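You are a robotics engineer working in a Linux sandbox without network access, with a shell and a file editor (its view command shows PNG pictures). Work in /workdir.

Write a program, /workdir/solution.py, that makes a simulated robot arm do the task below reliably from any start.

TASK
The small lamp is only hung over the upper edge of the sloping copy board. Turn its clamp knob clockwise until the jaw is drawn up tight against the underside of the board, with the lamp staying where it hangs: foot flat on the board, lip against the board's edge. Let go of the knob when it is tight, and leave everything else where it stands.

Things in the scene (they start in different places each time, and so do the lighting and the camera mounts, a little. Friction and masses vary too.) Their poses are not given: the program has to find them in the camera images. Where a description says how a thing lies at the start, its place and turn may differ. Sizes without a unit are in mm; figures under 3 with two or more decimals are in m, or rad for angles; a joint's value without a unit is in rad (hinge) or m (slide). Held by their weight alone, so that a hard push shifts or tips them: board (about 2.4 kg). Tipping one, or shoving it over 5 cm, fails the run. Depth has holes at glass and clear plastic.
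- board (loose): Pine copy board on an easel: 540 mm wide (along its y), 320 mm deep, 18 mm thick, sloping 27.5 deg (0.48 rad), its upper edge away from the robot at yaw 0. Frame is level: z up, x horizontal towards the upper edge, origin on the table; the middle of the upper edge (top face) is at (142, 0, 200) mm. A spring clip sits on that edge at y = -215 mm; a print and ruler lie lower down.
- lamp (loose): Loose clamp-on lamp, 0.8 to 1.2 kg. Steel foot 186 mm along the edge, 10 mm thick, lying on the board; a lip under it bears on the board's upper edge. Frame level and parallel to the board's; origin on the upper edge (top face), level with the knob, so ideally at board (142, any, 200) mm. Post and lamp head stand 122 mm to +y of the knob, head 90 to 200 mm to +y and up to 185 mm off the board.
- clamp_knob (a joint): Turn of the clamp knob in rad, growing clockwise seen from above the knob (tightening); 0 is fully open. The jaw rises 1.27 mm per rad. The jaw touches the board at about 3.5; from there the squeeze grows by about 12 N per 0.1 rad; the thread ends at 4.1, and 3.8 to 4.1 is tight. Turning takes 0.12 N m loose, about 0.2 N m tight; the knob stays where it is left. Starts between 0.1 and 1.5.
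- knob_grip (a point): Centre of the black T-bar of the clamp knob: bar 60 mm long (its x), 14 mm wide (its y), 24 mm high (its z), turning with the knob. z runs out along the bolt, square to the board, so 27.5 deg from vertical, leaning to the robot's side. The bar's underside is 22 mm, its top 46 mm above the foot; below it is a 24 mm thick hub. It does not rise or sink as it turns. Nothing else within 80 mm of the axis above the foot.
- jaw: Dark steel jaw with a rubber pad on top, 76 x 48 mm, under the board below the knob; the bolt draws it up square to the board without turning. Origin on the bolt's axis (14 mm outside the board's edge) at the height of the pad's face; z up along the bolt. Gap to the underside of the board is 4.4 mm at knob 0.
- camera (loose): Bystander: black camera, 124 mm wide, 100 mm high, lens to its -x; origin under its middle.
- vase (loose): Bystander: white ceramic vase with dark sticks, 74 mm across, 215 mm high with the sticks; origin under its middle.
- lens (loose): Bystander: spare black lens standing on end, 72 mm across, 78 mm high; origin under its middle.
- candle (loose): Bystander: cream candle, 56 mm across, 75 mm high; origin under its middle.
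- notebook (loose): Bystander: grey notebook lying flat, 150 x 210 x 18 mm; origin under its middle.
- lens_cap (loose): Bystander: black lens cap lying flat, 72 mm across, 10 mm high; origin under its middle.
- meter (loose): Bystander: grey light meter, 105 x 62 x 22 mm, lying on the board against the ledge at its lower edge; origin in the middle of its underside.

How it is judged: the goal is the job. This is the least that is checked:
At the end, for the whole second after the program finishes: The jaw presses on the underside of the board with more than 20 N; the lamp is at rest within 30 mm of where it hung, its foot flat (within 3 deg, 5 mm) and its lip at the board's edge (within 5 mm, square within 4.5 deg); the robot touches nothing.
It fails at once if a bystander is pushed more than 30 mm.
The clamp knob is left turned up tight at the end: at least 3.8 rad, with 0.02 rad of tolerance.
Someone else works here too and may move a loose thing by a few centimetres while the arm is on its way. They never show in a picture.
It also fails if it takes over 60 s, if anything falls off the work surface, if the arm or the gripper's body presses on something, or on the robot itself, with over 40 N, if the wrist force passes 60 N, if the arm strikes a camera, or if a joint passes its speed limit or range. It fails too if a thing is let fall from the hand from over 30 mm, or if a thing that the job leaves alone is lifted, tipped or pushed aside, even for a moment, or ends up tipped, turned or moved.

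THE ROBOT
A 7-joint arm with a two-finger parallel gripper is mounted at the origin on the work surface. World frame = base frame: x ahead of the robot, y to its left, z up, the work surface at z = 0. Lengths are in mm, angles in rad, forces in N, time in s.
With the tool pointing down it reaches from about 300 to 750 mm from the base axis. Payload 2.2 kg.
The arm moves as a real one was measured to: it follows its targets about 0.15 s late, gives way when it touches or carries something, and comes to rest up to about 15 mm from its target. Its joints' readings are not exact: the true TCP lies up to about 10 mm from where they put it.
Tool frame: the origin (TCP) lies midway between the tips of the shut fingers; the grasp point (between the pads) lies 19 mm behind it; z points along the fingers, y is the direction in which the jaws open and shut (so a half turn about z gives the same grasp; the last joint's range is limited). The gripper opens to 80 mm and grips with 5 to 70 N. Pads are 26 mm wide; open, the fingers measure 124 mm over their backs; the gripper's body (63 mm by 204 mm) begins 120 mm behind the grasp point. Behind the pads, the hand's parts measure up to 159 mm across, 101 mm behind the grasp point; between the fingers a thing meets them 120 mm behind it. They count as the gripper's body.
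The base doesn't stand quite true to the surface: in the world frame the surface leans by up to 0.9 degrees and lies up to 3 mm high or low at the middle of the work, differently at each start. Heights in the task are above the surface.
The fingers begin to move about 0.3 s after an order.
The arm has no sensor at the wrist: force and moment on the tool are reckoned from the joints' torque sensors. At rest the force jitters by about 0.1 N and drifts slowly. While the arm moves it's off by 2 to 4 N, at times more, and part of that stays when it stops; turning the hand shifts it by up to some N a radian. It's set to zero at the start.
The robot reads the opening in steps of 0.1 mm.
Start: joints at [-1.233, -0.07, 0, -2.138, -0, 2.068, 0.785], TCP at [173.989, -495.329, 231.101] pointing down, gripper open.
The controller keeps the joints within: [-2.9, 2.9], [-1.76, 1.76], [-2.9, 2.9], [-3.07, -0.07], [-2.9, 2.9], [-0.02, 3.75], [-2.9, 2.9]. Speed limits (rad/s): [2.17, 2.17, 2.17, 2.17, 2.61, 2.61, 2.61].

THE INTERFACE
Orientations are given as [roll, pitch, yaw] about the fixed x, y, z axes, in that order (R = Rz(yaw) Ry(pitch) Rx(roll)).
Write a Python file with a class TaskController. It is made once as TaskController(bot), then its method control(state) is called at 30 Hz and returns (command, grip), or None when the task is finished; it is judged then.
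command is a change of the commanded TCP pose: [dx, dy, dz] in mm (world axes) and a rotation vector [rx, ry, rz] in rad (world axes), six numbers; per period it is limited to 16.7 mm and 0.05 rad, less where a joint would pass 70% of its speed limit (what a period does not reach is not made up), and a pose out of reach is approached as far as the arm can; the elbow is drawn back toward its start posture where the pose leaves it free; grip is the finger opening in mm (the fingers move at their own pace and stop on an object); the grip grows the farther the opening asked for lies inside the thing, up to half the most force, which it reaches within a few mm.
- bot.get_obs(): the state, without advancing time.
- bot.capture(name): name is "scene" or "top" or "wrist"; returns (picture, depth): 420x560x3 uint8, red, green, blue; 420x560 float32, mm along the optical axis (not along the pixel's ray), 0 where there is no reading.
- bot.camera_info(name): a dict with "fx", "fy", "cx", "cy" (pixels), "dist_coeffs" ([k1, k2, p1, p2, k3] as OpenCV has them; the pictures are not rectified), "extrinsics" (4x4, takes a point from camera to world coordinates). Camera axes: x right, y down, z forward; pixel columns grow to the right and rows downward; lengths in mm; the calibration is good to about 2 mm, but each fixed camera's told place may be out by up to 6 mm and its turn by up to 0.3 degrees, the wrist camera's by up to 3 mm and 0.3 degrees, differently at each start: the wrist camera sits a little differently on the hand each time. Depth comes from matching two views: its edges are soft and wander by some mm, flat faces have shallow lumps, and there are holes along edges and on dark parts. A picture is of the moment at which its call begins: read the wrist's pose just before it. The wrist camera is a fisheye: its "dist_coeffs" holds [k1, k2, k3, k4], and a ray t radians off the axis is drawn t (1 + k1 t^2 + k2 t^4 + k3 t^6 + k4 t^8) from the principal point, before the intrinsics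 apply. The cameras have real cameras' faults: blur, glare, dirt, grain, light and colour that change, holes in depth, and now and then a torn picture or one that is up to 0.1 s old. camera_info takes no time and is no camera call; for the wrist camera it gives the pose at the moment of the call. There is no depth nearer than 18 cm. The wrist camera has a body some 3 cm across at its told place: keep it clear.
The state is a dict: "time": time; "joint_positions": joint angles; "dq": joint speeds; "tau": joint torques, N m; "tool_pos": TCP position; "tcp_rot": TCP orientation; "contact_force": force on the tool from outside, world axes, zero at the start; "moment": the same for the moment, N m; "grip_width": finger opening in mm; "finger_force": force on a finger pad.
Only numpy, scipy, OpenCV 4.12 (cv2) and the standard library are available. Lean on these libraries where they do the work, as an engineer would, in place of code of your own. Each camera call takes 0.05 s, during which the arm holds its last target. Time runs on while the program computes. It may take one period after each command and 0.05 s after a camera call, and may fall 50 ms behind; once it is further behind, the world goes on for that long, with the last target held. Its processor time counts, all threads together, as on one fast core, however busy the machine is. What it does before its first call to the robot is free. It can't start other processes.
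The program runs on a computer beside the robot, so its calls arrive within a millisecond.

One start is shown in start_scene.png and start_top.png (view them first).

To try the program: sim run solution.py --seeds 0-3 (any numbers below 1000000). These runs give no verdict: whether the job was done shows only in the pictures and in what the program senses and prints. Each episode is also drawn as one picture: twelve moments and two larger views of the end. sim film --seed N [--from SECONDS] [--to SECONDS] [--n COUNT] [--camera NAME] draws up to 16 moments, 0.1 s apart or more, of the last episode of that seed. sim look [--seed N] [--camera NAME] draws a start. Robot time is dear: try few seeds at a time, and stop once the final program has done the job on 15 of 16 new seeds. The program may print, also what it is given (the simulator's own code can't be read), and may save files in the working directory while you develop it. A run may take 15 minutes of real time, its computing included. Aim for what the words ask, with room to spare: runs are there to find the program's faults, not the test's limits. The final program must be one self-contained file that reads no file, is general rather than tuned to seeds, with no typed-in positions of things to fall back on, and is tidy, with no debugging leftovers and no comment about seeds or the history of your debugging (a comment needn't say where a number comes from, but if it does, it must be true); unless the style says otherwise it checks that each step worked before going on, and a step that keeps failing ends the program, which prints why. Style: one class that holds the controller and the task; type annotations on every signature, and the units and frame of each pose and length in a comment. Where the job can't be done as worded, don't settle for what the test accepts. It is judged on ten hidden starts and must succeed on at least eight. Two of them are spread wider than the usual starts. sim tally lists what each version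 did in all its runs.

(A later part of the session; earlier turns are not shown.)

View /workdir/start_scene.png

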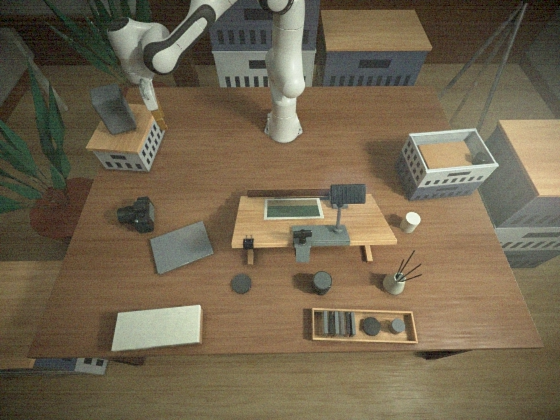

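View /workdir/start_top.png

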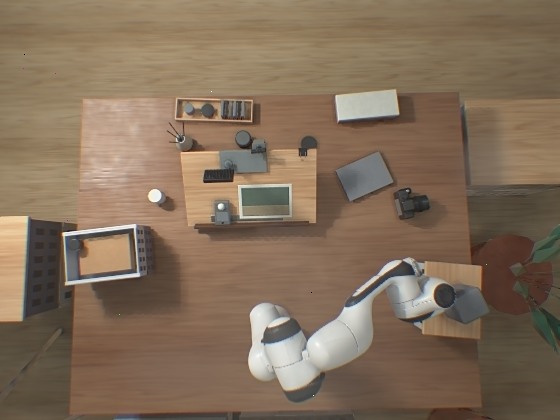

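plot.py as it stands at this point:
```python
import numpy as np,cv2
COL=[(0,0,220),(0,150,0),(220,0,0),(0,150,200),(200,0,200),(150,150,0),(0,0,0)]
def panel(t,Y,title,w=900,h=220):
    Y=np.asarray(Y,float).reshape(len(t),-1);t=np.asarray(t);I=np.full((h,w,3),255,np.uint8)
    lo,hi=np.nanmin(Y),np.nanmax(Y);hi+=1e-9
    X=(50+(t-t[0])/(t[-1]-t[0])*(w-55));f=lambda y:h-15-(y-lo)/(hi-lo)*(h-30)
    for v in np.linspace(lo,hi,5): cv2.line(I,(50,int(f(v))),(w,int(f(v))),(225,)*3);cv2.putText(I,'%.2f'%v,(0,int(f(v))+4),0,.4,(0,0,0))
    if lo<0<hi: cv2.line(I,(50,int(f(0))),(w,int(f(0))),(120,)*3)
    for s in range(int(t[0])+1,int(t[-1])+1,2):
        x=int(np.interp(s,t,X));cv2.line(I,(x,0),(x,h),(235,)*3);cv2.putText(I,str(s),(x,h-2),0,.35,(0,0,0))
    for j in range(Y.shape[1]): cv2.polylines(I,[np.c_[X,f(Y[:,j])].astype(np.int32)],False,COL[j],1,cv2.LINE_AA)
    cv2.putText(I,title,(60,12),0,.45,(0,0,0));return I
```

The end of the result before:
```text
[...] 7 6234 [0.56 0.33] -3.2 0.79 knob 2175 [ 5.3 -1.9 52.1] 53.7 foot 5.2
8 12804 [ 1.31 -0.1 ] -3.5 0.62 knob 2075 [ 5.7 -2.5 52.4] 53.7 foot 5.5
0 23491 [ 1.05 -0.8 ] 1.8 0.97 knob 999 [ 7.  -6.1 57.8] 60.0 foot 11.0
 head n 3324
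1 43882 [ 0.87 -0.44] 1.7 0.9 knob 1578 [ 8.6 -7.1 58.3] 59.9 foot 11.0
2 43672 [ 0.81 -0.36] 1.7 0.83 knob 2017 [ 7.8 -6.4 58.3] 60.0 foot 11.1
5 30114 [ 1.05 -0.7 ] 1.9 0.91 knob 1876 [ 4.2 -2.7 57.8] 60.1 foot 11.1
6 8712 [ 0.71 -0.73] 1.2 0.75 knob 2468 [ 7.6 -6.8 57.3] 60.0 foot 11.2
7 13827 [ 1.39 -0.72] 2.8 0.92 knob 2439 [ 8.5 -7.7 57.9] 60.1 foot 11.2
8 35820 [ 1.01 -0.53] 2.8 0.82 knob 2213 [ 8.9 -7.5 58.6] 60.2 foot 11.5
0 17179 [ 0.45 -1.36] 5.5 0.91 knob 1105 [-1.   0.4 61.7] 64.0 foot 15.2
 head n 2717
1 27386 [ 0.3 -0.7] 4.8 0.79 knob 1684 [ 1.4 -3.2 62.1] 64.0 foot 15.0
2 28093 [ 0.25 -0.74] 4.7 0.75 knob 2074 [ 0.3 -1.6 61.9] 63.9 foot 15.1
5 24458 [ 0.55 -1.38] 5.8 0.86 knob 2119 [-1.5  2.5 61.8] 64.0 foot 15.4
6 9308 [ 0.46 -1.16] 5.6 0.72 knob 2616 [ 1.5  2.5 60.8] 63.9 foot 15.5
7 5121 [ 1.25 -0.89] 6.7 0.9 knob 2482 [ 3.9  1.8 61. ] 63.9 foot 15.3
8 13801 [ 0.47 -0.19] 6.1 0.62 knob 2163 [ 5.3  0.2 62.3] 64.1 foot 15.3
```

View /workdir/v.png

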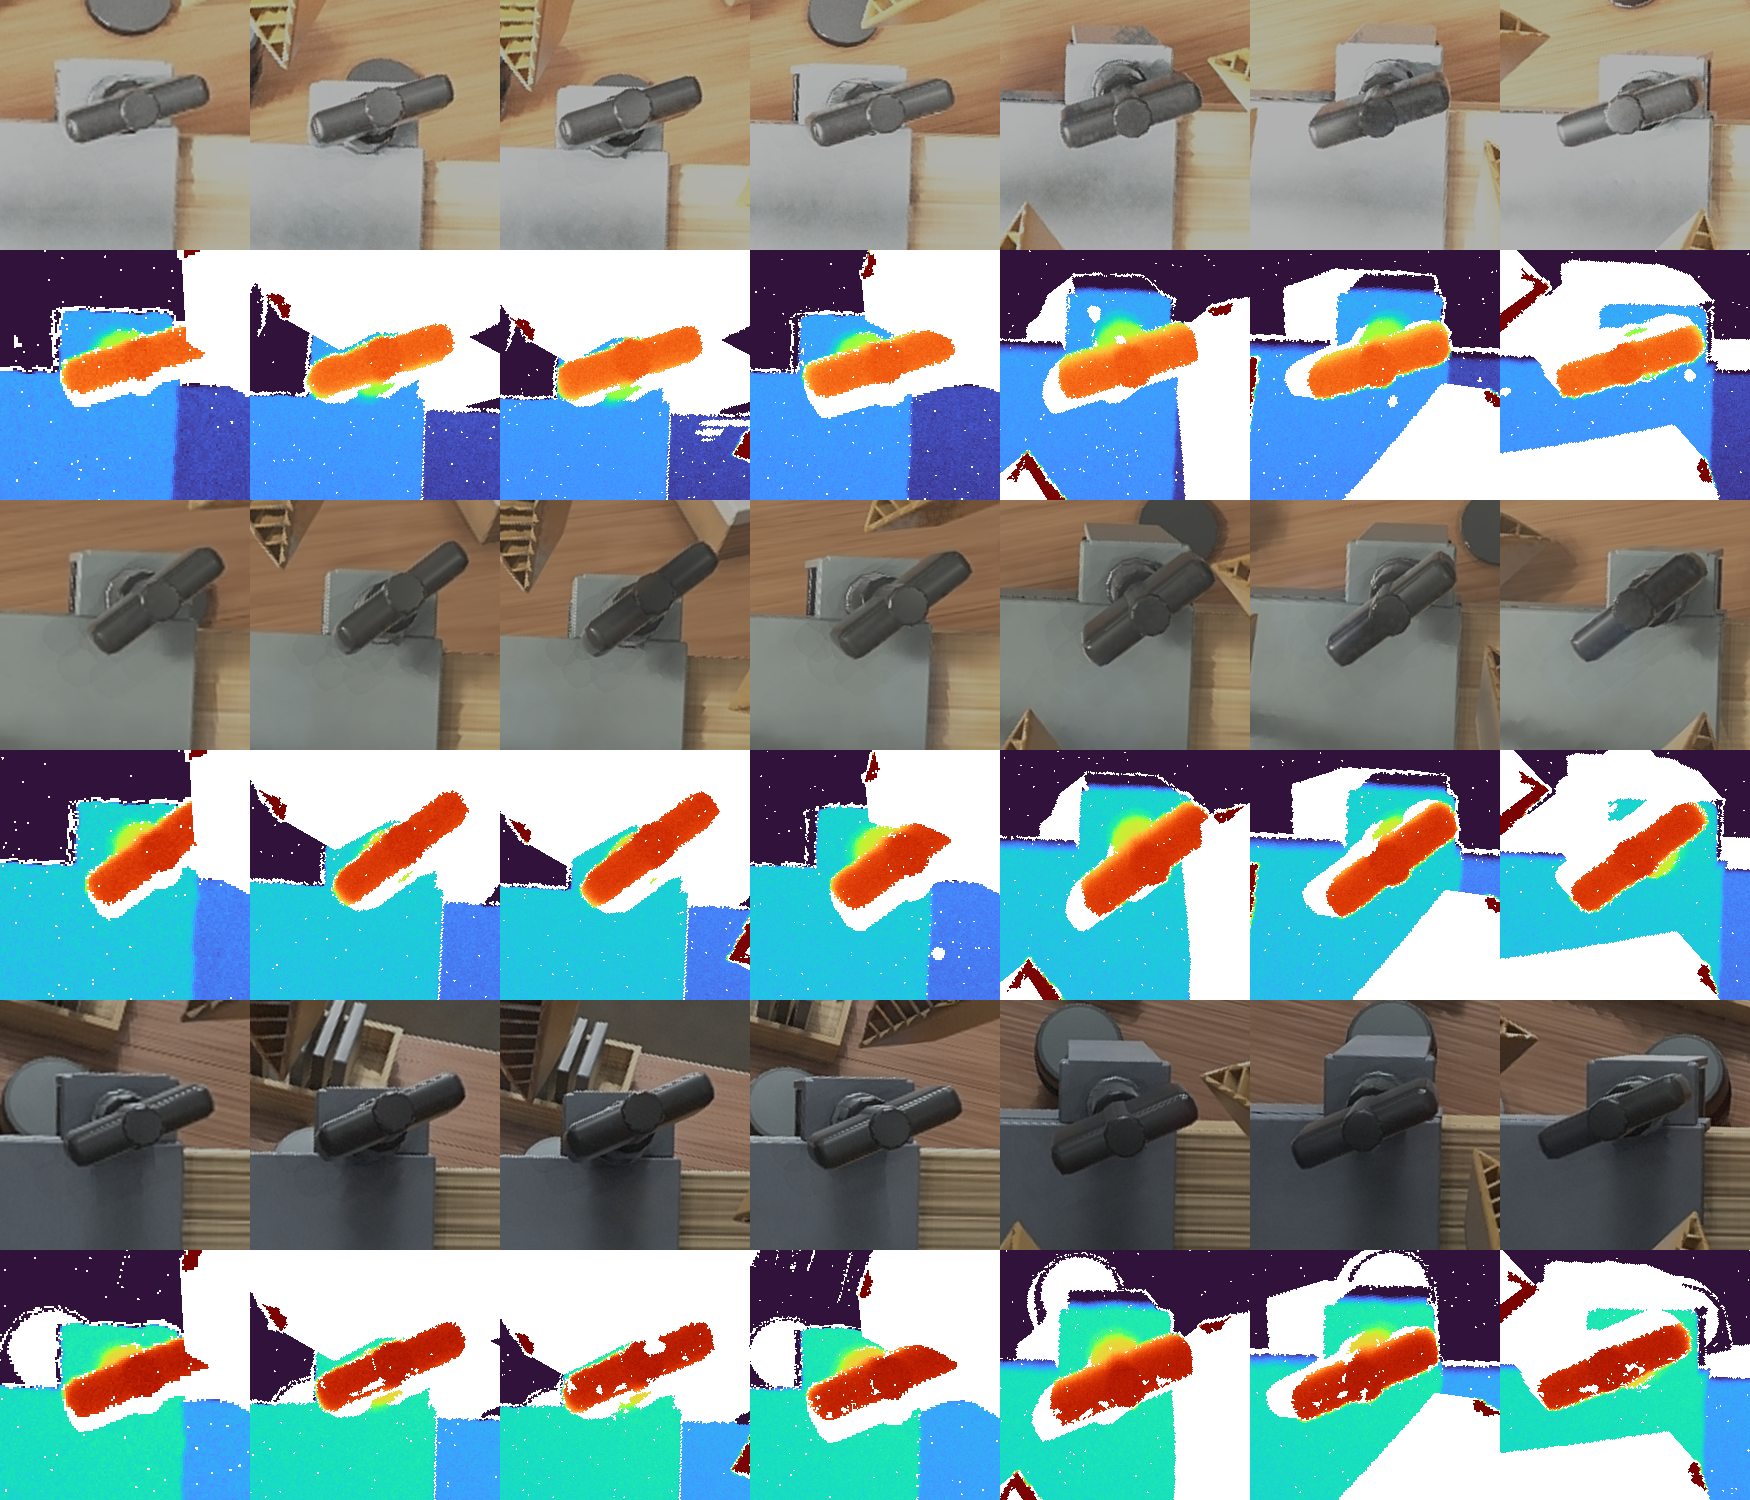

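```bash
cd /workdir; cat > v4.py <<'E'
import pickle,glob,numpy as np,cv2,sys
def rays(ci):
    v,u=np.mgrid[:420,:560];K=np.array([[ci['fx'],0,ci['cx']],[0,ci['fy'],ci['cy']],[0,0,1]])
    xy=cv2.fisheye.undistortPoints(np.stack([u,v],-1).reshape(-1,1,2).astype(float),K,ci['dist_coeffs']).reshape(420,560,2)
    return np.dstack([xy,np.ones((420,560))]),K
out=[]
for f,kc,tl in zip(sorted(glob.glob('d/p1*')),[(5.3,-1.5,-4),(7.8,-6.4,2),(0,-1,5.5)],[.6,.9,.4]):
    log,shots,B,k=pickle.load(open(f,'rb'))
    ws=[s for s in shots if s[0]=='wrist']
    _,(im,d),ci,st=ws[0];ry,K=rays(ci);E=ci['extrinsics']
    L=((ry*d[...,None])@E[:3,:3].T+E[:3,3]-k)@B-kc
    L[...,0]+=np.radians(tl)*(L[...,2]-55)
    hd=L[(d>0)&(L[...,2]>100)&(L[...,2]<200)&(L[...,1]>70)&(L[...,0]<-20)&(L[...,0]>-130)]
    for z in range(115,195,5):
        q=hd[(hd[:,2]>=z)&(hd[:,2]<z+5)]
        if len(q)>5: print(z,len(q),'r',np.percentile(np.hypot(q[:,0],q[:,1]),1).round(1),'x',np.percentile(q[:,0],[1,99]).round(),'ymin',np.percentile(q[:,1],1).round())
    print()
    # head end face on the plane y=90
    for j in (0,5):
        _,(im,d),ci,st=ws[j];E=ci['extrinsics']
    I=np.zeros((400,400,3),np.uint8)
    for p in hd: cv2.circle(I,(int(500+p[0]*4),int(800-p[2]*4)),1,(255,255,255),-1)
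    out.append(I)
cv2.imwrite('v.png',np.hstack(out))
E
python3 v4.py; sim film --seed 0 --from 14 --to 18 --n 4 --camera scene
```

View /workdir/v.png

```text
115 20 r 105.8 x [-45. -42.] ymin 96.0
120 56 r 100.3 x [-56. -41.] ymin 88.0
125 285 r 100.1 x [-56. -40.] ymin 88.0
130 460 r 101.0 x [-53. -40.] ymin 88.0
135 484 r 102.6 x [-53. -43.] ymin 88.0
140 478 r 103.2 x [-56. -45.] ymin 88.0
145 493 r 104.2 x [-61. -47.] ymin 88.0
150 480 r 105.1 x [-62. -49.] ymin 88.0
155 527 r 106.3 x [-66. -50.] ymin 88.0
160 413 r 107.3 x [-69. -52.] ymin 88.0
165 185 r 108.5 x [-72. -55.] ymin 89.0
170 10 r 109.3 x [-76. -61.] ymin 89.0

115 27 r 101.1 x [-49. -39.] ymin 89.0
120 59 r 98.5 x [-51. -38.] ymin 88.0
125 328 r 98.7 x [-50. -38.] ymin 87.0
130 473 r 99.3 x [-54. -38.] ymin 87.0
135 475 r 100.3 x [-51. -40.] ymin 88.0
140 510 r 101.3 x [-57. -42.] ymin 88.0
145 547 r 102.4 x [-58. -44.] ymin 88.0
150 476 r 103.8 x [-57. -46.] ymin 88.0
155 305 r 104.6 x [-64. -48.] ymin 88.0
160 99 r 105.4 x [-69. -50.] ymin 88.0

115 36 r 104.1 x [-57. -44.] ymin 90.0
120 97 r 103.0 x [-58. -43.] ymin 90.0
125 340 r 103.2 x [-51. -42.] ymin 90.0
130 427 r 103.9 x [-55. -43.] ymin 90.0
135 444 r 104.7 x [-59. -45.] ymin 89.0
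140 514 r 105.7 x [-63. -47.] ymin 90.0
145 472 r 106.6 x [-67. -49.] ymin 90.0
150 291 r 107.6 x [-68. -50.] ymin 90.0
155 73 r 108.5 x [-72. -53.] ymin 90.0

picture: /workdir/pics/part_0_0.png
```

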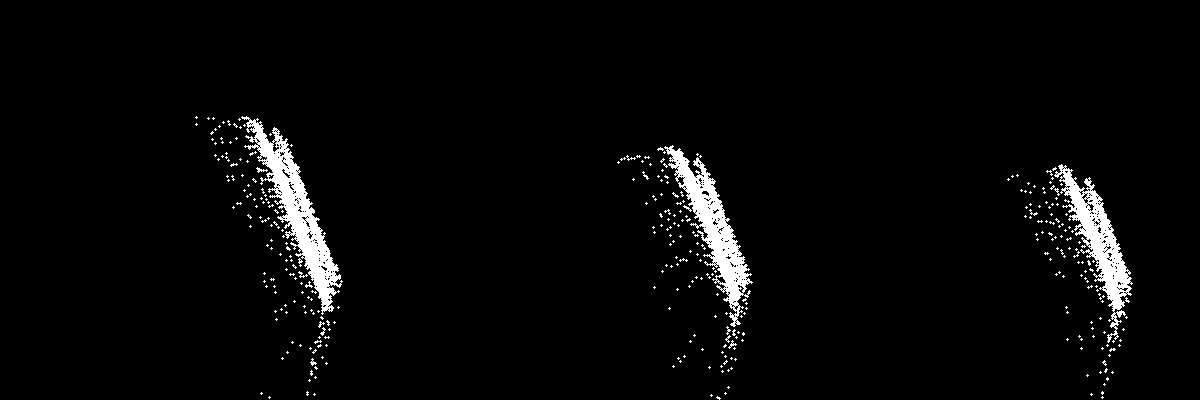

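```bash
cd /workdir; cat > solution.py <<'E'
"""Tighten the clamp knob of a lamp that hangs over the edge of a sloping board.

The fixed cameras find the lamp roughly. The wrist camera then measures the knob's
axis and turn from two sides, which cancels the error of its own mount. The fingertips
take the T-bar, the hand turns about the knob's axis, and a last look checks the result.

Lengths are in mm, angles in rad, forces in N, times in s.
World frame: the robot's base. Slope frame: origin where the knob's axis meets the plane
of the board's top face, x up the slope, y along the upper edge, z out along the bolt.
A "turn", of the knob or of the hand, is clockwise about slope z and is 0 along slope x.
"""
from collections import deque
from typing import Any, Generator, Optional

import cv2
import numpy as np
from scipy import ndimage
from scipy.spatial.transform import Rotation

Pose = tuple[np.ndarray, Rotation]  # TCP position (mm) and orientation, world frame
Steps = Generator[Pose, None, Any]  # yields the wanted TCP pose once per period


class TaskController:
    """Perception, pose servo and the sequence of the task."""

    # The board and the lamp; mm in the slope frame unless noted.
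    SLOPE = 0.48  # rad
    EDGE_HEIGHT = 200.0  # the board's upper edge above the table, world z
    FOOT_TOP = 10.0
    FOOT_LOWER_EDGE = -92.0  # x
    BAR_TOP = 57.0
    BAR_LENGTH = 60.0
    BAR_WIDTH = 14.0
    HEAD_CENTRE = (-70.0, 145.0)  # x, y

    # Turns of the knob, rad.
    START_TURN = 0.8  # middle of the range it starts in
    GOAL_TURN = 3.98
    TIGHT_TURN = 3.87  # least measured turn that is accepted as tight

    # TCP heights on the knob's axis, mm along slope z.
    FAR_HEIGHT = 150.0
    LOOK_HEIGHT = 68.0
    GRASP_HEIGHT = 41.0  # fingertips only, so that the gripper's body clears the lamp head

    # The robot.
    RATE = 30.0  # Hz
    LAG = 5  # periods by which the arm trails its target
    GAIN = 0.12  # share of the pose error that is corrected per period
    TRAVEL_Z = 410.0  # mm, world z
    WRIST_LIMIT = 2.7  # rad, usable range of the last joint
    OPEN = 80.0  # mm between the fingers
    SQUEEZE = 8.0  # mm between the fingers, as ordered while holding the bar
    FORCE_LIMIT = 20.0  # N, change of the contact force that stops a move near the lamp
    TRIES = 4

    def __init__(self, bot: Any) -> None:
        self.bot = bot
        self.rays = {name: self._pixel_rays(name) for name in ("scene", "top", "wrist")}
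        self.state: dict[str, Any] = bot.get_obs()
        self.targets: deque[Pose] = deque([self._tcp()], maxlen=self.LAG)
        self.grip = self.OPEN
        self.origin = np.zeros(3)  # origin of the slope frame, mm, world frame
        self.axes = np.eye(3)  # columns: axes of the slope frame in the world frame
        self.knob_turn = self.START_TURN
        self.camera_shift = np.zeros(3)  # error of wrist camera points, mm, tool frame
        self.steps = self._task()

    # ------------------------------------------------------------------ servo

    def control(self, state: dict[str, Any]) -> Optional[tuple[np.ndarray, float]]:
        """Return the pose change (mm and rad, world axes) and finger opening (mm)."""
        self.state = state
        try:
            position, rotation = next(self.steps)
        except StopIteration:
            return None
        step = self._pose_change(self.targets[-1], (position, rotation))
        error = self._pose_change(self._tcp(), self.targets[0])
        self.targets.append((position, rotation))
        return step + self.GAIN * error, self.grip

    def _tcp(self) -> Pose:
        """The measured TCP pose."""
        return np.array(self.state["tool_pos"]), Rotation.from_euler("xyz", self.state["tcp_rot"])

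    @staticmethod
    def _pose_change(start: Pose, end: Pose) -> np.ndarray:
        """Translation (mm) and rotation vector (rad) from start to end, world axes."""
        return np.r_[end[0] - start[0], (end[1] * start[1].inv()).as_rotvec()]

    def _axis_pose(self, height: float, turn: float) -> Pose:
        """The TCP on the knob's axis at a height (mm, slope z), tool x along that turn."""
        in_slope = Rotation.from_euler("xyz", [np.pi, 0.0, np.pi - turn])
        return self.origin + height * self.axes[:, 2], Rotation.from_matrix(self.axes) * in_slope

    def _ramp(self, duration: float) -> np.ndarray:
        """A smooth rise from 0 to 1, one value per period."""
        count = int(np.ceil(duration * self.RATE))
        return 0.5 - 0.5 * np.cos(np.pi * np.arange(1, count + 1) / count)

    def _hold(self, duration: float) -> Steps:
        """Keep the present target."""
        for _ in range(int(duration * self.RATE)):
            yield self.targets[-1]

    def _move(self, goal: Pose, speed: float) -> Steps:
        """Go straight to the goal at a mean speed in mm/s."""
        position, rotation = self.targets[-1]
        change = self._pose_change((position, rotation), goal)
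        duration = max(np.linalg.norm(change[:3]) / speed, np.linalg.norm(change[3:]) / 0.7, 0.3)
        for share in self._ramp(duration):
            yield position + share * change[:3], Rotation.from_rotvec(share * change[3:]) * rotation

    def _twist(self, angle: float, speed: float) -> Steps:
        """Turn the hand clockwise about its own axis at a mean speed in rad/s."""
        position, rotation = self.targets[-1]
        for share in self._ramp(max(abs(angle) / speed, 0.5)):
            yield position, rotation * Rotation.from_rotvec([0.0, 0.0, share * angle])

    def _settle(self, tolerance: float, timeout: float = 3.0) -> Steps:
        """Wait for the TCP to stay within tolerance (mm) of its target; say if it did."""
        calm = 0
        for _ in range(int(timeout * self.RATE)):
            yield self.targets[-1]
            error = self._pose_change(self._tcp(), self.targets[-1])
            near = np.linalg.norm(error[:3]) < tolerance and np.linalg.norm(error[3:]) < 0.015
            calm = calm + 1 if near else 0
            if calm >= 7:
                return True
        return False

    def _guarded(self, motion: Steps) -> Steps:
        """Run a motion, but stop it if the hand meets resistance; say if it ran through."""
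        unloaded = np.array(self.state["contact_force"])
        for pose in motion:
            if np.linalg.norm(self.state["contact_force"] - unloaded) > self.FORCE_LIMIT:
                return False
            yield pose
        return True

    # ------------------------------------------------------------- perception

    def _pixel_rays(self, name: str) -> np.ndarray:
        """Each pixel's ray in the camera frame, scaled to a depth of 1."""
        info = self.bot.camera_info(name)
        matrix = np.array([[info["fx"], 0, info["cx"]], [0, info["fy"], info["cy"]], [0, 0, 1.0]])
        pixels = np.mgrid[:420, :560][::-1].reshape(2, -1).T.astype(float)[:, None].copy()
        undistort = cv2.fisheye.undistortPoints if name == "wrist" else cv2.undistortPoints
        flat = undistort(pixels, matrix, np.array(info["dist_coeffs"], float))[:, 0]
        return np.c_[flat, np.ones(len(flat))]

    def _cloud(self, name: str) -> np.ndarray:
        """A fresh depth picture as points, mm, world frame."""
        extrinsics = np.array(self.bot.camera_info(name)["extrinsics"])
        depth = self.bot.capture(name)[1].ravel()
        seen = depth > 0
        points = self.rays[name][seen] * depth[seen, None]
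        return points @ extrinsics[:3, :3].T + extrinsics[:3, 3]

    @staticmethod
    def _plane_normal(*layers: np.ndarray) -> np.ndarray:
        """The upward normal shared by parallel layers of points."""
        centred = np.vstack([layer - layer.mean(axis=0) for layer in layers if len(layer)])
        normal = np.linalg.eigh(centred.T @ centred)[1][:, 0]
        return normal * np.sign(normal[2])

    @staticmethod
    def _axes_from(normal: np.ndarray, up_slope: np.ndarray) -> np.ndarray:
        """Slope axes (columns, world frame) with z on the normal and x nearest to up_slope."""
        along_edge = np.cross(normal, up_slope)
        along_edge /= np.linalg.norm(along_edge)
        return np.column_stack([np.cross(along_edge, normal), along_edge, normal])

    @staticmethod
    def _raster(points: np.ndarray, reach: float, cell: float) -> np.ndarray:
        """Which cells of an x-y grid, reach mm to each side of the origin, hold a point."""
        size = int(2 * reach / cell)
        index = np.floor((points[:, :2] + reach) / cell).astype(int)
        index = index[((index >= 0) & (index < size)).all(axis=1)]
        grid = np.zeros((size, size), np.uint8)
        grid[index[:, 0], index[:, 1]] = 1
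        return grid

    def _slope_plane(self, points: np.ndarray) -> Optional[tuple[np.ndarray, np.ndarray]]:
        """A point (mm) and the axes of the largest plane with the board's slope, world frame."""
        if len(points) < 1000:
            return None
        sample = points[:: len(points) // 8000 + 1]
        best = (0, np.zeros(3), 0.0)
        for yaw in np.arange(-1.2, 1.2, 0.03):
            normal = Rotation.from_euler("yz", [-self.SLOPE, yaw]).apply([0.0, 0.0, 1.0])
            heights = sample @ normal
            votes = np.bincount(((heights - heights.min()) / 5.0).astype(int))
            if votes.max() > best[0]:
                best = (votes.max(), normal, heights.min() + 5.0 * (votes.argmax() + 0.5))
        _, normal, level = best
        for band in (5.0, 4.0, 4.0, 3.0):
            layer = sample[np.abs(sample @ normal - level) < band]
            if len(layer) < 200:
                return None
            normal = self._plane_normal(layer)
            level = layer.mean(axis=0) @ normal
        if abs(np.arccos(normal[2]) - self.SLOPE) > 0.08:
            return None
        return layer.mean(axis=0), self._axes_from(normal, np.array([0.0, 0.0, 1.0]))

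    def _survey(self, name: str) -> bool:
        """Place the slope frame roughly, from a fixed camera; say if the lamp was found."""
        points = self._cloud(name)
        radius = np.hypot(points[:, 0], points[:, 1])
        points = points[(points[:, 0] > 150) & (radius < 950) & (np.abs(points[:, 2] - 220) < 180)]
        plane = self._slope_plane(points)
        if plane is None:
            return False
        centre, axes = plane
        on_edge = centre + axes[:, 0] * (self.EDGE_HEIGHT - centre[2]) / axes[2, 0]
        local = (points - on_edge) @ axes
        knob = local[(np.abs(local[:, 2] - 50) < 15) & (np.abs(local[:, 0] - 14) < 70)]
        head = local[np.abs(local[:, 2] - 155) < 35][:, :2] - self.HEAD_CENTRE

        # The knob is the bump on the upper edge that has the lamp head beside it.
        reach, cell = 450.0, 5.0
        knob_score = ndimage.uniform_filter(self._raster(knob, reach, cell) * 1.0, (11, 11))
        head_score = ndimage.uniform_filter(self._raster(head, reach, cell) * 1.0, (13, 23))
        score = knob_score * head_score
        peak = np.unravel_index(score.argmax(), score.shape)
        if knob_score[peak] < 0.08 or head_score[peak] < 0.1:
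            return False
        spot = (np.array(peak) + 0.5) * cell - reach
        spot = np.median(knob[np.linalg.norm(knob[:, :2] - spot, axis=1) < 45, :2], axis=0)
        self.origin, self.axes = on_edge + axes[:, :2] @ spot, axes
        return True

    def _bar_top(self, local: np.ndarray) -> Optional[np.ndarray]:
        """Mark the T-bar's top face among points (mm) given roughly in the slope frame."""
        reach, cell = 110.0, 2.0
        raised = (np.abs(local[:, 2] - 52) < 16) & (np.abs(local[:, :2]).max(axis=1) < reach)
        grid = ndimage.binary_dilation(self._raster(local[raised], reach, cell))
        labels, _ = ndimage.label(grid)
        blob = labels[tuple(((local[raised, :2] + reach) / cell).astype(int).T)]
        if len(blob) < 200:
            return None
        bar = np.flatnonzero(raised)[blob == np.bincount(blob).argmax()]
        return bar[local[bar, 2] > np.percentile(local[bar, 2], 75) - 4.0]

    def _foot_skew(self, foot: np.ndarray, board: np.ndarray) -> Optional[float]:
        """Anticlockwise angle from slope y to the foot's lower edge; points in mm, slope frame."""
        reach = 160.0
        near_foot, near_board = (
            cv2.dilate(self._raster(layer, reach, 1.0), np.ones((7, 1), np.uint8))
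            for layer in (foot, board)
        )
        step = np.argwhere(near_foot & near_board) - reach
        step = step[(np.abs(step[:, 0] - self.FOOT_LOWER_EDGE) < 18) & (np.abs(step[:, 1] - 60) < 75)]
        if len(np.unique(step[:, 1])) < 60:
            return None
        dx, dy = cv2.fitLine(step.astype(np.float32), cv2.DIST_HUBER, 0, 0.01, 0.001).ravel()[:2]
        return float(np.arctan(-dx / dy))

    def _measure(self, whole_bar: bool) -> Optional[tuple[np.ndarray, np.ndarray, np.ndarray]]:
        """From one wrist picture: slope origin (mm), slope axes and bar direction, world frame."""
        points = self._cloud("wrist") - self._tcp()[1].apply(self.camera_shift)
        local = (points - self.origin) @ self.axes
        near = (np.abs(local[:, :2]).max(axis=1) < 230) & (np.abs(local[:, 2] - 25) < 70)
        points = points[near]
        plane = self._slope_plane(points)  # the board or the foot, whichever shows more
        if plane is None:
            return None
        centre, axes = plane
        origin = self.origin + axes[:, 2] * ((centre - self.origin) @ axes[:, 2])
        local = (points - origin) @ axes
        top = self._bar_top(local)
        if top is None or len(top) < 150:
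            return None

        # The bar's outline gives its centre and direction, its top face the height.
        outline = cv2.convexHull(local[top, :2].astype(np.float32))
        width, length = sorted(cv2.minAreaRect(outline)[1])
        shortest = self.BAR_LENGTH - (7.0 if whole_bar else 25.0)
        if not (shortest < length < self.BAR_LENGTH + 7.0 and abs(width - self.BAR_WIDTH) < 7.0):
            return None
        m = cv2.moments(outline)
        heading = 0.5 * np.arctan2(2 * m["mu11"], m["mu20"] - m["mu02"])
        direction = axes @ [np.cos(heading), np.sin(heading), 0.0]
        bar = np.array([m["m10"] / m["m00"], m["m01"] / m["m00"], np.median(local[top, 2])])
        bar_centre = origin + axes @ bar

        # The foot and the board below it give the axis, the foot's edge the zero of the turn.
        local = local - bar + [0.0, 0.0, self.BAR_TOP]
        foot = (np.abs(local[:, 2] - self.FOOT_TOP) < 3.5) & (local[:, 0] < -20)
        foot &= (local[:, 0] > -115) & (np.abs(local[:, 1] - 65) < 100)
        board = (np.abs(local[:, 2]) < 3.5) & (local[:, 0] < -20)
        if foot.sum() < 500:
            return None
        normal = self._plane_normal(points[foot], points[board])
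        skew = self._foot_skew(local[foot], local[board])
        if skew is not None:
            up_slope = axes @ [np.cos(skew), np.sin(skew), 0.0]
        else:
            up_slope = self.axes[:, 0] if whole_bar else axes[:, 0]
        return bar_centre - self.BAR_TOP * normal, self._axes_from(normal, up_slope), direction

    def _sight(self, whole_bar: bool = True) -> Steps:
        """Update the slope frame and the knob's turn from wrist pictures; say if that worked."""
        views = []
        for _ in range(8):
            view = self._measure(whole_bar)
            yield self.targets[-1]
            if view is None:
                continue
            origin, axes, direction = view
            turn = -np.arctan2(direction @ axes[:, 1], direction @ axes[:, 0])
            turn += np.pi * round((self.knob_turn - turn) / np.pi)  # the bar's ends look alike
            views.append((origin, axes, turn))
            alike = [v for v in views if np.linalg.norm(v[0] - origin) < 1.5 and abs(v[2] - turn) < 0.05]
            if len(alike) >= 3:
                self.origin, axes, self.knob_turn = (np.mean(part, axis=0) for part in zip(*alike))
                self.axes = Rotation.from_matrix(axes).as_matrix()
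                return True
        return False

    # ------------------------------------------------------------------- task

    def _hand_turn(self) -> float:
        """The hand's turn, counted on the branch on which the last joint puts it."""
        tool_x = self.targets[-1][1].apply([1.0, 0.0, 0.0]) @ self.axes
        turn = np.pi - np.arctan2(tool_x[1], tool_x[0])
        rough = self.state["joint_positions"][6] + 0.75 * np.pi
        return float(turn + 2 * np.pi * round((rough - turn) / (2 * np.pi)))

    def _turn_range(self) -> tuple[float, float]:
        """The least and the greatest hand turn that the last joint allows."""
        middle = self._hand_turn() - self.state["joint_positions"][6]
        return middle - self.WRIST_LIMIT, middle + self.WRIST_LIMIT

    def _hover(self, height: float, turn: float) -> Steps:
        """Come to rest on the knob's axis at a height (mm, slope z) and a hand turn."""
        yield from self._move(self._axis_pose(height, self._hand_turn()), speed=90.0)
        if abs(turn - self._hand_turn()) > 0.005:
            yield from self._twist(turn - self._hand_turn(), speed=0.85)
        if not (yield from self._settle(tolerance=2.5)):
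            raise RuntimeError("the arm does not reach its place over the knob")

    def _look_from(self, turn: float) -> Steps:
        """Measure the knob from close by, until the hand stands over it."""
        for _ in range(self.TRIES):
            yield from self._hover(self.LOOK_HEIGHT, turn)
            expected = self.origin
            if not (yield from self._sight()):
                yield from self._hover(self.FAR_HEIGHT, turn)
                yield from self._sight(whole_bar=False)
            elif np.linalg.norm(self.origin - expected) < 10.0:
                return
        raise RuntimeError("the wrist camera gets no steady view of the knob")

    def _find_lamp(self) -> Steps:
        """Find the lamp with a fixed camera."""
        for name in ("scene", "top") * self.TRIES:
            found = self._survey(name)
            yield self.targets[-1]
            if found:
                return
        raise RuntimeError("the fixed cameras do not show the lamp on the board")

    def _approach(self) -> Steps:
        """Bring the hand over the knob, clear of everything on the table."""
        for attempt in range(self.TRIES):
            yield from self._find_lamp()
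            position, rotation = self.targets[-1]
            yield from self._move((np.r_[position[:2], self.TRAVEL_Z], rotation), speed=180.0)
            turn = self.GOAL_TURN - 0.5 * attempt
            yield from self._move(self._axis_pose(self.FAR_HEIGHT, turn), speed=230.0)
            if (yield from self._settle(tolerance=3.0)) and (yield from self._sight(whole_bar=False)):
                return
        raise RuntimeError("the hand does not get to where the wrist camera sees the knob")

    def _calibrate(self) -> Steps:
        """Find the wrist camera's sideways error: it turns with the hand, the knob does not."""
        for _ in range(self.TRIES):
            least, greatest = self._turn_range()
            views = []
            for turn in (min(self.GOAL_TURN, greatest), max(self.knob_turn, least)):
                yield from self._look_from(turn)
                views.append((self.origin, self.axes[:, 2], self._tcp()[1].as_matrix()[:, :2]))
            (origin_a, normal_a, tool_a), (origin_b, normal_b, tool_b) = views
            across = self.axes[:, :2].T
            shift = np.linalg.solve(across @ (tool_a - tool_b), across @ (origin_a - origin_b))
            if np.linalg.norm(shift) < 6.0:  # more than that means the lamp was moved
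                self.camera_shift[:2] = shift
                self.origin = origin_b - tool_b @ shift
                return
        raise RuntimeError("the views of the knob from two sides do not agree")

    def _grasp(self, turn: float) -> Steps:
        """Lower the fingertips round the bar and close them; say if they hold it."""
        goal = self._axis_pose(self.GRASP_HEIGHT, turn)
        if not (yield from self._guarded(self._move(goal, speed=35.0))):
            return False
        if not (yield from self._settle(tolerance=0.6)) and not (yield from self._settle(1.5, 0.5)):
            return False
        self.grip = self.BAR_WIDTH + 10.0
        yield from self._hold(0.8)
        for self.grip in np.linspace(self.grip, self.SQUEEZE, 20):
            yield self.targets[-1]
        yield from self._hold(0.5)
        return self._holds_bar()

    def _holds_bar(self) -> bool:
        """Whether the fingers press flat on the bar's sides."""
        return abs(self.state["grip_width"] - self.BAR_WIDTH) < 4.0 and self.state["finger_force"] > 5.0

    def _release(self) -> Steps:
        """Open the fingers and draw them off the bar."""
        self.grip = self.OPEN
        for _ in range(self.TRIES * 5):
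            yield from self._hold(0.2)
            if self.state["grip_width"] > 50.0:
                yield from self._hover(self.LOOK_HEIGHT, self._hand_turn())
                return
        raise RuntimeError("the fingers do not open")

    def _stroke(self) -> Steps:
        """Take the bar and turn it toward the goal, as far as the last joint allows."""
        least, greatest = self._turn_range()
        half_turns = np.pi * np.ceil((least - 0.05 - self.knob_turn) / np.pi)
        yield from self._look_from(self.knob_turn + half_turns)
        start = self.knob_turn + half_turns
        if (yield from self._grasp(start)):
            angle = min(self.GOAL_TURN + half_turns, greatest) - start
            if (yield from self._guarded(self._twist(angle, speed=0.55))):
                yield from self._hold(0.5)
            self.knob_turn = self._hand_turn() - half_turns
        yield from self._release()
        yield from self._look_from(self._hand_turn())

    def _tighten(self) -> Steps:
        """Turn the knob until it is seen to be tight, with the lamp where it hung."""
        hung_at, hung_axes = self.origin, self.axes
        for _ in range(self.TRIES):
            yield from self._stroke()
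            if self.knob_turn >= self.TIGHT_TURN:
                break
        else:
            raise RuntimeError(f"the knob stays at {self.knob_turn:.2f} rad, which is not tight")
        shift = (self.origin - hung_at) @ hung_axes
        swing = Rotation.from_matrix(hung_axes.T @ self.axes).magnitude()
        print(f"Knob tight at {self.knob_turn:.2f} rad; lamp shifted {np.linalg.norm(shift):.1f} mm.", shift, swing)

    def _task(self) -> Steps:
        """The whole job."""
        try:
            yield from self._approach()
            yield from self._calibrate()
            yield from self._tighten()
            yield from self._hover(self.FAR_HEIGHT, self._hand_turn())
        except RuntimeError as failure:
            print(f"Stopped: {failure}.")
E
cat > off.py <<'E'
import pickle,glob,numpy as np,time
from solution import *
class Bot:
    def __init__(s,o): s.o=o
    def camera_info(s,n): return s.o[n][1]
    def capture(s,n): return s.o[n][0]
    def get_obs(s): return s.o['st']
np.set_printoptions(precision=2,suppress=True)
P0=[pickle.load(open(f,'rb')) for f in sorted(glob.glob('d/p0*'))]
for o in P0:
    c=TaskController(Bot(o))
    for n in('scene','top'):
        t=time.time();print(n,c._survey(n),c.origin,c.axes[:,2],time.time()-t)
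for f in sorted(glob.glob('d/p1*')):
    log,shots,B,k=pickle.load(open(f,'rb'))
    for i,s in enumerate(x for x in shots if x[0]=='wrist'):
        c.bot.o['wrist']=s[1:3];c.state=s[3];c.origin=k;c.axes=B
        sk=[];f0=TaskController._foot_skew;c._foot_skew=lambda a,b:(sk.append(f0(c,a,b)),sk[-1])[1]
        t=time.time();r=c._measure(True);t=time.time()-t
        if r is None: print(i,None);continue
        print(i,(r[0]-k)@B,np.degrees(Rotation.from_matrix(B.T@r[1]).as_rotvec()),'turn %.3f %.3f'%(-np.arctan2(r[2]@r[1][:,1],r[2]@r[1][:,0])%np.pi,-np.arctan2(r[2]@B[:,1],r[2]@B[:,0])%np.pi),sk,'%.3f'%t)
E
OMP_NUM_THREADS=1 python3 off.py
```

```text
scene True [632.36 -12.89 204.69] [-0.47 -0.02  0.88] 0.032247304916381836
top True [628.83 -19.15 205.79] [-0.47 -0.03  0.88] 0.02744579315185547
scene True [710.98  81.45 202.71] [-0.43 -0.11  0.9 ] 0.026045799255371094
top True [694.1  101.01 208.73] [-0.45 -0.12  0.89] 0.027137041091918945
scene True [578.88 -20.51 216.43] [-0.43  0.11  0.89] 0.02288508415222168
top True [586.49 -19.6  209.52] [-0.44  0.12  0.89] 0.025316953659057617
scene True [641.98 -88.68 203.97] [-0.45  0.09  0.89] 0.02637195587158203
top True [647.59 -92.01 211.  ] [-0.45  0.1   0.89] 0.027559995651245117
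0 [ 6.7  -3.43 -3.95] [-0.4  -1.42 -1.66] turn 1.261 1.290 [-0.014957980252802372] 0.044
1 [ 8.4  -3.89 -4.29] [-0.37 -1.28 -1.45] turn 1.240 1.265 [-0.012712434865534306] 0.041
2 [ 7.75 -3.   -4.3 ] [-0.32 -1.21 -1.7 ] turn 1.246 1.276 [-0.01861448772251606] 0.037
3 [ 3.71  2.1  -5.26] [-0.35 -1.21 -1.59] turn 1.355 1.383 [-0.016773059964179993] 0.039
4 None
5 [ 5.74 -3.08 -4.15] [-0.33 -1.35 -1.43] turn 1.250 1.275 [-0.012571053579449654] 0.042
6 [ 4.66 -1.78 -4.17] [-0.12 -1.48  0.  ] turn 1.268 1.268 [None] 0.037
7 [ 6.2   0.11 -3.96] [ 1.85 -2.25 -0.04] turn 1.276 1.276 [None] 0.035
8 [ 6.44 -0.34 -4.1 ] [-0.06 -1.67  0.  ] turn 1.269 1.269 [None] 0.040
9 [ 7.71 -2.69 -4.24] [-0.22 -1.19 -1.44] turn 1.242 1.267 [-0.01734061725437641] 0.040
10 [ 6.4  -0.52 -4.07] [-0.05 -1.65  0.  ] turn 1.269 1.269 [None] 0.035
0 None
1 [ 11.77 -10.34   1.95] [-0.36 -1.01 -1.78] turn 0.883 0.914 [-0.0190631914883852] 0.037
2 [11.18 -9.65  2.08] [-0.3  -0.92 -2.11] turn 0.886 0.923 [-0.02727825939655304] 0.037
3 None
4 None
5 None
6 None
7 [ 8.2  -5.77  2.4 ] [ 1.31 -1.4  -0.02] turn 0.928 0.928 [None] 0.029
8 [ 8.97 -6.14  2.25] [-0.62 -1.13  0.01] turn 0.921 0.921 [None] 0.039
9 [11.18 -9.5   2.03] [-0.26 -0.93 -1.79] turn 0.889 0.920 [-0.02286406047642231] 0.038
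10 [ 8.85 -6.16  2.24] [-0.63 -1.12  0.01] turn 0.921 0.921 [None] 0.037
0 [-0.4  -3.13  5.95] [-1.14 -0.84 -1.43] turn 1.173 1.198 [0.014854269102215767] 0.032
1 [ 3.1  -5.71  6.03] [-1.05 -0.84 -0.85] turn 1.151 1.166 [0.02093060500919819] 0.033
2 [ 3.04 -5.24  6.03] [-1.04 -0.83 -1.05] turn 1.141 1.159 [0.017274096608161926] 0.036
3 None
4 None
5 [-1.36 -0.59  6.09] [-1.11 -0.85 -0.82] turn 1.179 1.193 [0.02431340701878071] 0.036
6 [0.36 0.96 6.14] [-1.11 -1.09  0.01] turn 1.158 1.158 [None] 0.033
7 [3.6  3.47 6.18] [ 0.41 -1.95 -0.01] turn 1.172 1.172 [None] 0.035
8 [5.29 2.25 6.16] [-0.93 -1.17  0.01] turn 1.172 1.172 [None] 0.041
9 [ 2.88 -5.15  6.04] [-1.03 -0.85 -1.52] turn 1.133 1.160 [0.009053424932062626] 0.046
10 [5.28 2.01 6.17] [-0.93 -1.16  0.01] turn 1.175 1.175 [None] 0.039
```

```bash
cd /workdir; python3 - <<'E'
s=open('solution.py').read()
s=s.replace("for turn in (min(self.GOAL_TURN, greatest), max(self.knob_turn, least)):","for turn in (min(self.knob_turn + np.pi, greatest), max(self.knob_turn, least)):")
s=s.replace("views.append((self.origin, self.axes[:, 2], self._tcp()","views.append((self.origin, self._tcp()")
s=s.replace("(origin_a, normal_a, tool_a), (origin_b, normal_b, tool_b)","(origin_a, tool_a), (origin_b, tool_b)")
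s=s.replace("turn = self.GOAL_TURN - 0.5 * attempt","turn = self.START_TURN + np.pi - 0.5 * attempt")
open('solution.py','w').write(s)
E
cat > wrap.py <<'E'

import pickle,os
np.set_printoptions(precision=2,suppress=True)
Base=TaskController
class TaskController(Base):
    def __init__(s,bot):
        s.log=[];s.shots=[];s.ev=[];s.id=None
        super().__init__(bot)
    def say(s,*a): print('%.1f'%s.state['time'],*a)
    def control(s,st):
        r=super().control(st)
        s.log.append((st,s.targets[-1][0],s.targets[-1][1].as_quat(),None if r is None else r[0]))
        if r is None: pickle.dump((s.log,s.shots,s.axes,s.origin,s.ev),open('d/r_%s.pkl'%s.id,'wb'))
        return r
    def _survey(s,n):
        r=super()._survey(n); s.say('survey',n,r,s.origin,'yaw %.2f'%np.arctan2(s.axes[1,0],s.axes[0,0]))
        if s.id is None: s.id='%d_%d'%tuple(s.origin[:2])
        return r
    def _measure(s,w):
        r=super()._measure(w); s.n+=1; s.bad+=r is None
        return r
    def _sight(s,whole_bar=True):
        o,A=s.origin,s.axes;s.n=s.bad=0
        r=yield from super()._sight(whole_bar)
        ci=s.bot.camera_info('wrist');s.shots.append((s.bot.capture('wrist'),ci,s.state,s.origin,s.axes,s.camera_shift.copy(),r))
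        s.say('sight',r,'%d/%d'%(s.bad,s.n),'d',(s.origin-o)@A,'rot',np.degrees(Rotation.from_matrix(A.T@s.axes).as_rotvec()),'knob %.3f hand %.3f q7 %.2f'%(s.knob_turn,s._hand_turn(),s.state['joint_positions'][6]))
        return r
    def _grasp(s,t):
        s.ev.append(s.state['time'])
        r=yield from super()._grasp(t)
        s.say('grasp',r,s.state['grip_width'],'%.1f'%s.state['finger_force'],'cam',s.camera_shift); return r
    def _release(s):
        s.say('release',s.state['grip_width'],'%.1f'%s.state['finger_force'],'hand %.3f'%s.knob_turn); s.ev.append(s.state['time'])
        yield from super()._release()
E
cat > v5.py <<'E'
import pickle,glob,numpy as np,cv2,sys,os
from plot import panel
from scipy.spatial.transform import Rotation as R
cols=[]
fs=sys.argv[1:] or sorted(glob.glob('d/r_*'),key=os.path.getmtime)[-3:]
for f in fs:
    log,shots,B,k,ev=pickle.load(open(f,'rb'))
    log=[l for l in log[:-1] if ev[0]<l[0]['time']<ev[-1]+2]
    t=[l[0]['time'] for l in log];g=lambda n:np.array([l[0][n] for l in log])
    e=(g('tool_pos')-np.array([l[1] for l in log]))@B
    er=(R.from_euler('xyz',g('tcp_rot'))*R.from_quat([l[2] for l in log]).inv()).as_rotvec()@B
    I=(np.cumsum([l[3][:3] for l in log],0)-(np.array([l[1] for l in log])-log[0][1]))@B
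    w=620
    cols.append(np.vstack([panel(t,np.clip(e,-3,3),f+' pos err',w),panel(t,I,'integ',w),panel(t,np.degrees(er[:,:2]),'tilt err',w),panel(t,g('contact_force')@B,'F',w),panel(t,g('moment')@B,'M',w),panel(t,np.c_[np.minimum(g('grip_width'),30),g('finger_force')],'grip',w)]))
cv2.imwrite('v.png',np.hstack(cols))
E
cat solution.py wrap.py > dev.py; sim run dev.py --seeds 0-2; python3 v5.py
```

View /workdir/v.png

```text
seed 0: ran (29.93 s, 0.05 s of it while the program computed)
  peaks (forces smoothed over 0.04 s; joint_speed as a share of its limit): {'wrist_N': 12.79, 'joint_speed': 0.48}
  printed:
    0.1 survey scene True [578.73 -21.34 216.04] yaw -0.25
    5.0 sight True 0/3 d [ 8.01 -1.89 -3.39] rot [-0.3  -1.72 -0.58] knob 1.261 hand 3.932 q7 1.73
    7.9 sight True 0/3 d [-1.36  2.89 -0.3 ] rot [ 0.31 -0.01 -0.  ] knob 1.257 hand 4.403 q7 2.34
    12.9 sight True 0/3 d [-0.96 -2.33 -0.21] rot [-0.27  0.44 -1.  ] knob 1.239 hand 1.244 q7 -0.58
    13.7 sight True 0/3 d [ 0.03 -0.1   0.02] rot [ 0.01 -0.05 -0.06] knob 1.238 hand 1.243 q7 -0.59
    17.9 grasp True 11.718 35.0 cam [-0.96 -0.82  0.  ]
    23.4 release 11.844000000000001 35.1 hand 3.980
    26.7 sight True 0/3 d [-0.32  0.53  0.03] rot [ 0.33 -0.36 -0.  ] knob 3.973 hand 3.980 q7 2.03
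    Knob tight at 3.97 rad; lamp shifted 0.5 mm. [-0.28  0.42  0.04] 0.009301392984008276
seed 1: ran (31.67 s, 0.06 s of it while the program computed)
  peaks (forces smoothed over 0.04 s; joint_speed as a share of its limit): {'wrist_N': 4.92, 'joint_speed': 0.51}
  printed:
    0.1 survey scene True [710.38  83.08 203.53] yaw 0.26
    4.9 sight True 0/3 d [ 5.37 -0.99  5.44] rot [-1.01 -0.98 -2.01] knob 1.141 hand 3.907 q7 1.27
    7.7 sight True 0/3 d [0.42 1.78 0.26] rot [0.29 0.01 0.  ] knob 1.132 hand 4.283 q7 1.71
    13.1 sight True 0/3 d [-5.28 -5.85  0.02] rot [-0.39  0.27  0.9 ] knob 1.152 hand 1.157 q7 -1.43
    13.9 sight True 0/3 d [ 0.09 -0.    0.04] rot [-0.    0.01  0.07] knob 1.155 hand 1.158 q7 -1.42
    19.1 grasp True 11.718 35.0 cam [-1.55 -3.62  0.  ]
    24.8 release 11.844000000000001 35.2 hand 3.980
    28.4 sight True 0/3 d [ 0.07 -0.16 -0.11] rot [ 0.29 -0.36 -0.  ] knob 3.968 hand 3.980 q7 1.39
    Knob tight at 3.97 rad; lamp shifted 0.2 mm. [ 0.16 -0.16 -0.07] 0.007989034042206513
seed 2: ran (32.57 s, 0.05 s of it while the program computed)
  peaks (forces smoothed over 0.04 s; joint_speed as a share of its limit): {'wrist_N': 10.0, 'joint_speed': 0.51}
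  printed:
    0.1 survey scene True [643.5  -90.03 204.64] yaw -0.20
    4.8 sight True 0/3 d [ 7.88 -7.85  2.31] rot [-0.82 -1.05 -1.57] knob 0.905 hand 3.914 q7 1.56
    7.2 sight True 0/3 d [-0.87  3.12 -0.03] rot [ 0.26 -0.01 -0.  ] knob 0.901 hand 4.046 q7 1.83
    12.6 sight True 0/3 d [ 1.19 -3.79 -0.01] rot [ 0.26  0.05 -0.42] knob 0.888 hand 0.897 q7 -1.26
    14.0 sight True 0/3 d [ 0.17 -0.07 -0.  ] rot [-0.02  0.01 -0.05] knob 0.887 hand 0.887 q7 -1.30
    20.0 grasp True 11.844000000000001 35.0 cam [-1.86 -0.7   0.  ]
    26.2 release 11.844000000000001 35.1 hand 3.980
    29.4 sight True 0/3 d [ 0.45 -0.53 -0.55] rot [-0.28 -0.06  0.  ] knob 3.973 hand 3.980 q7 1.78
    Knob tight at 3.97 rad; lamp shifted 1.0 mm. [ 0.62 -0.6  -0.55] 0.005398590089230041
seed 0 drawn, picture: /workdir/pics/film_10_0.png
seed 1 drawn, picture: /workdir/pics/film_10_1.png
seed 2 drawn, picture: /workdir/pics/film_10_2.png
3 run
```

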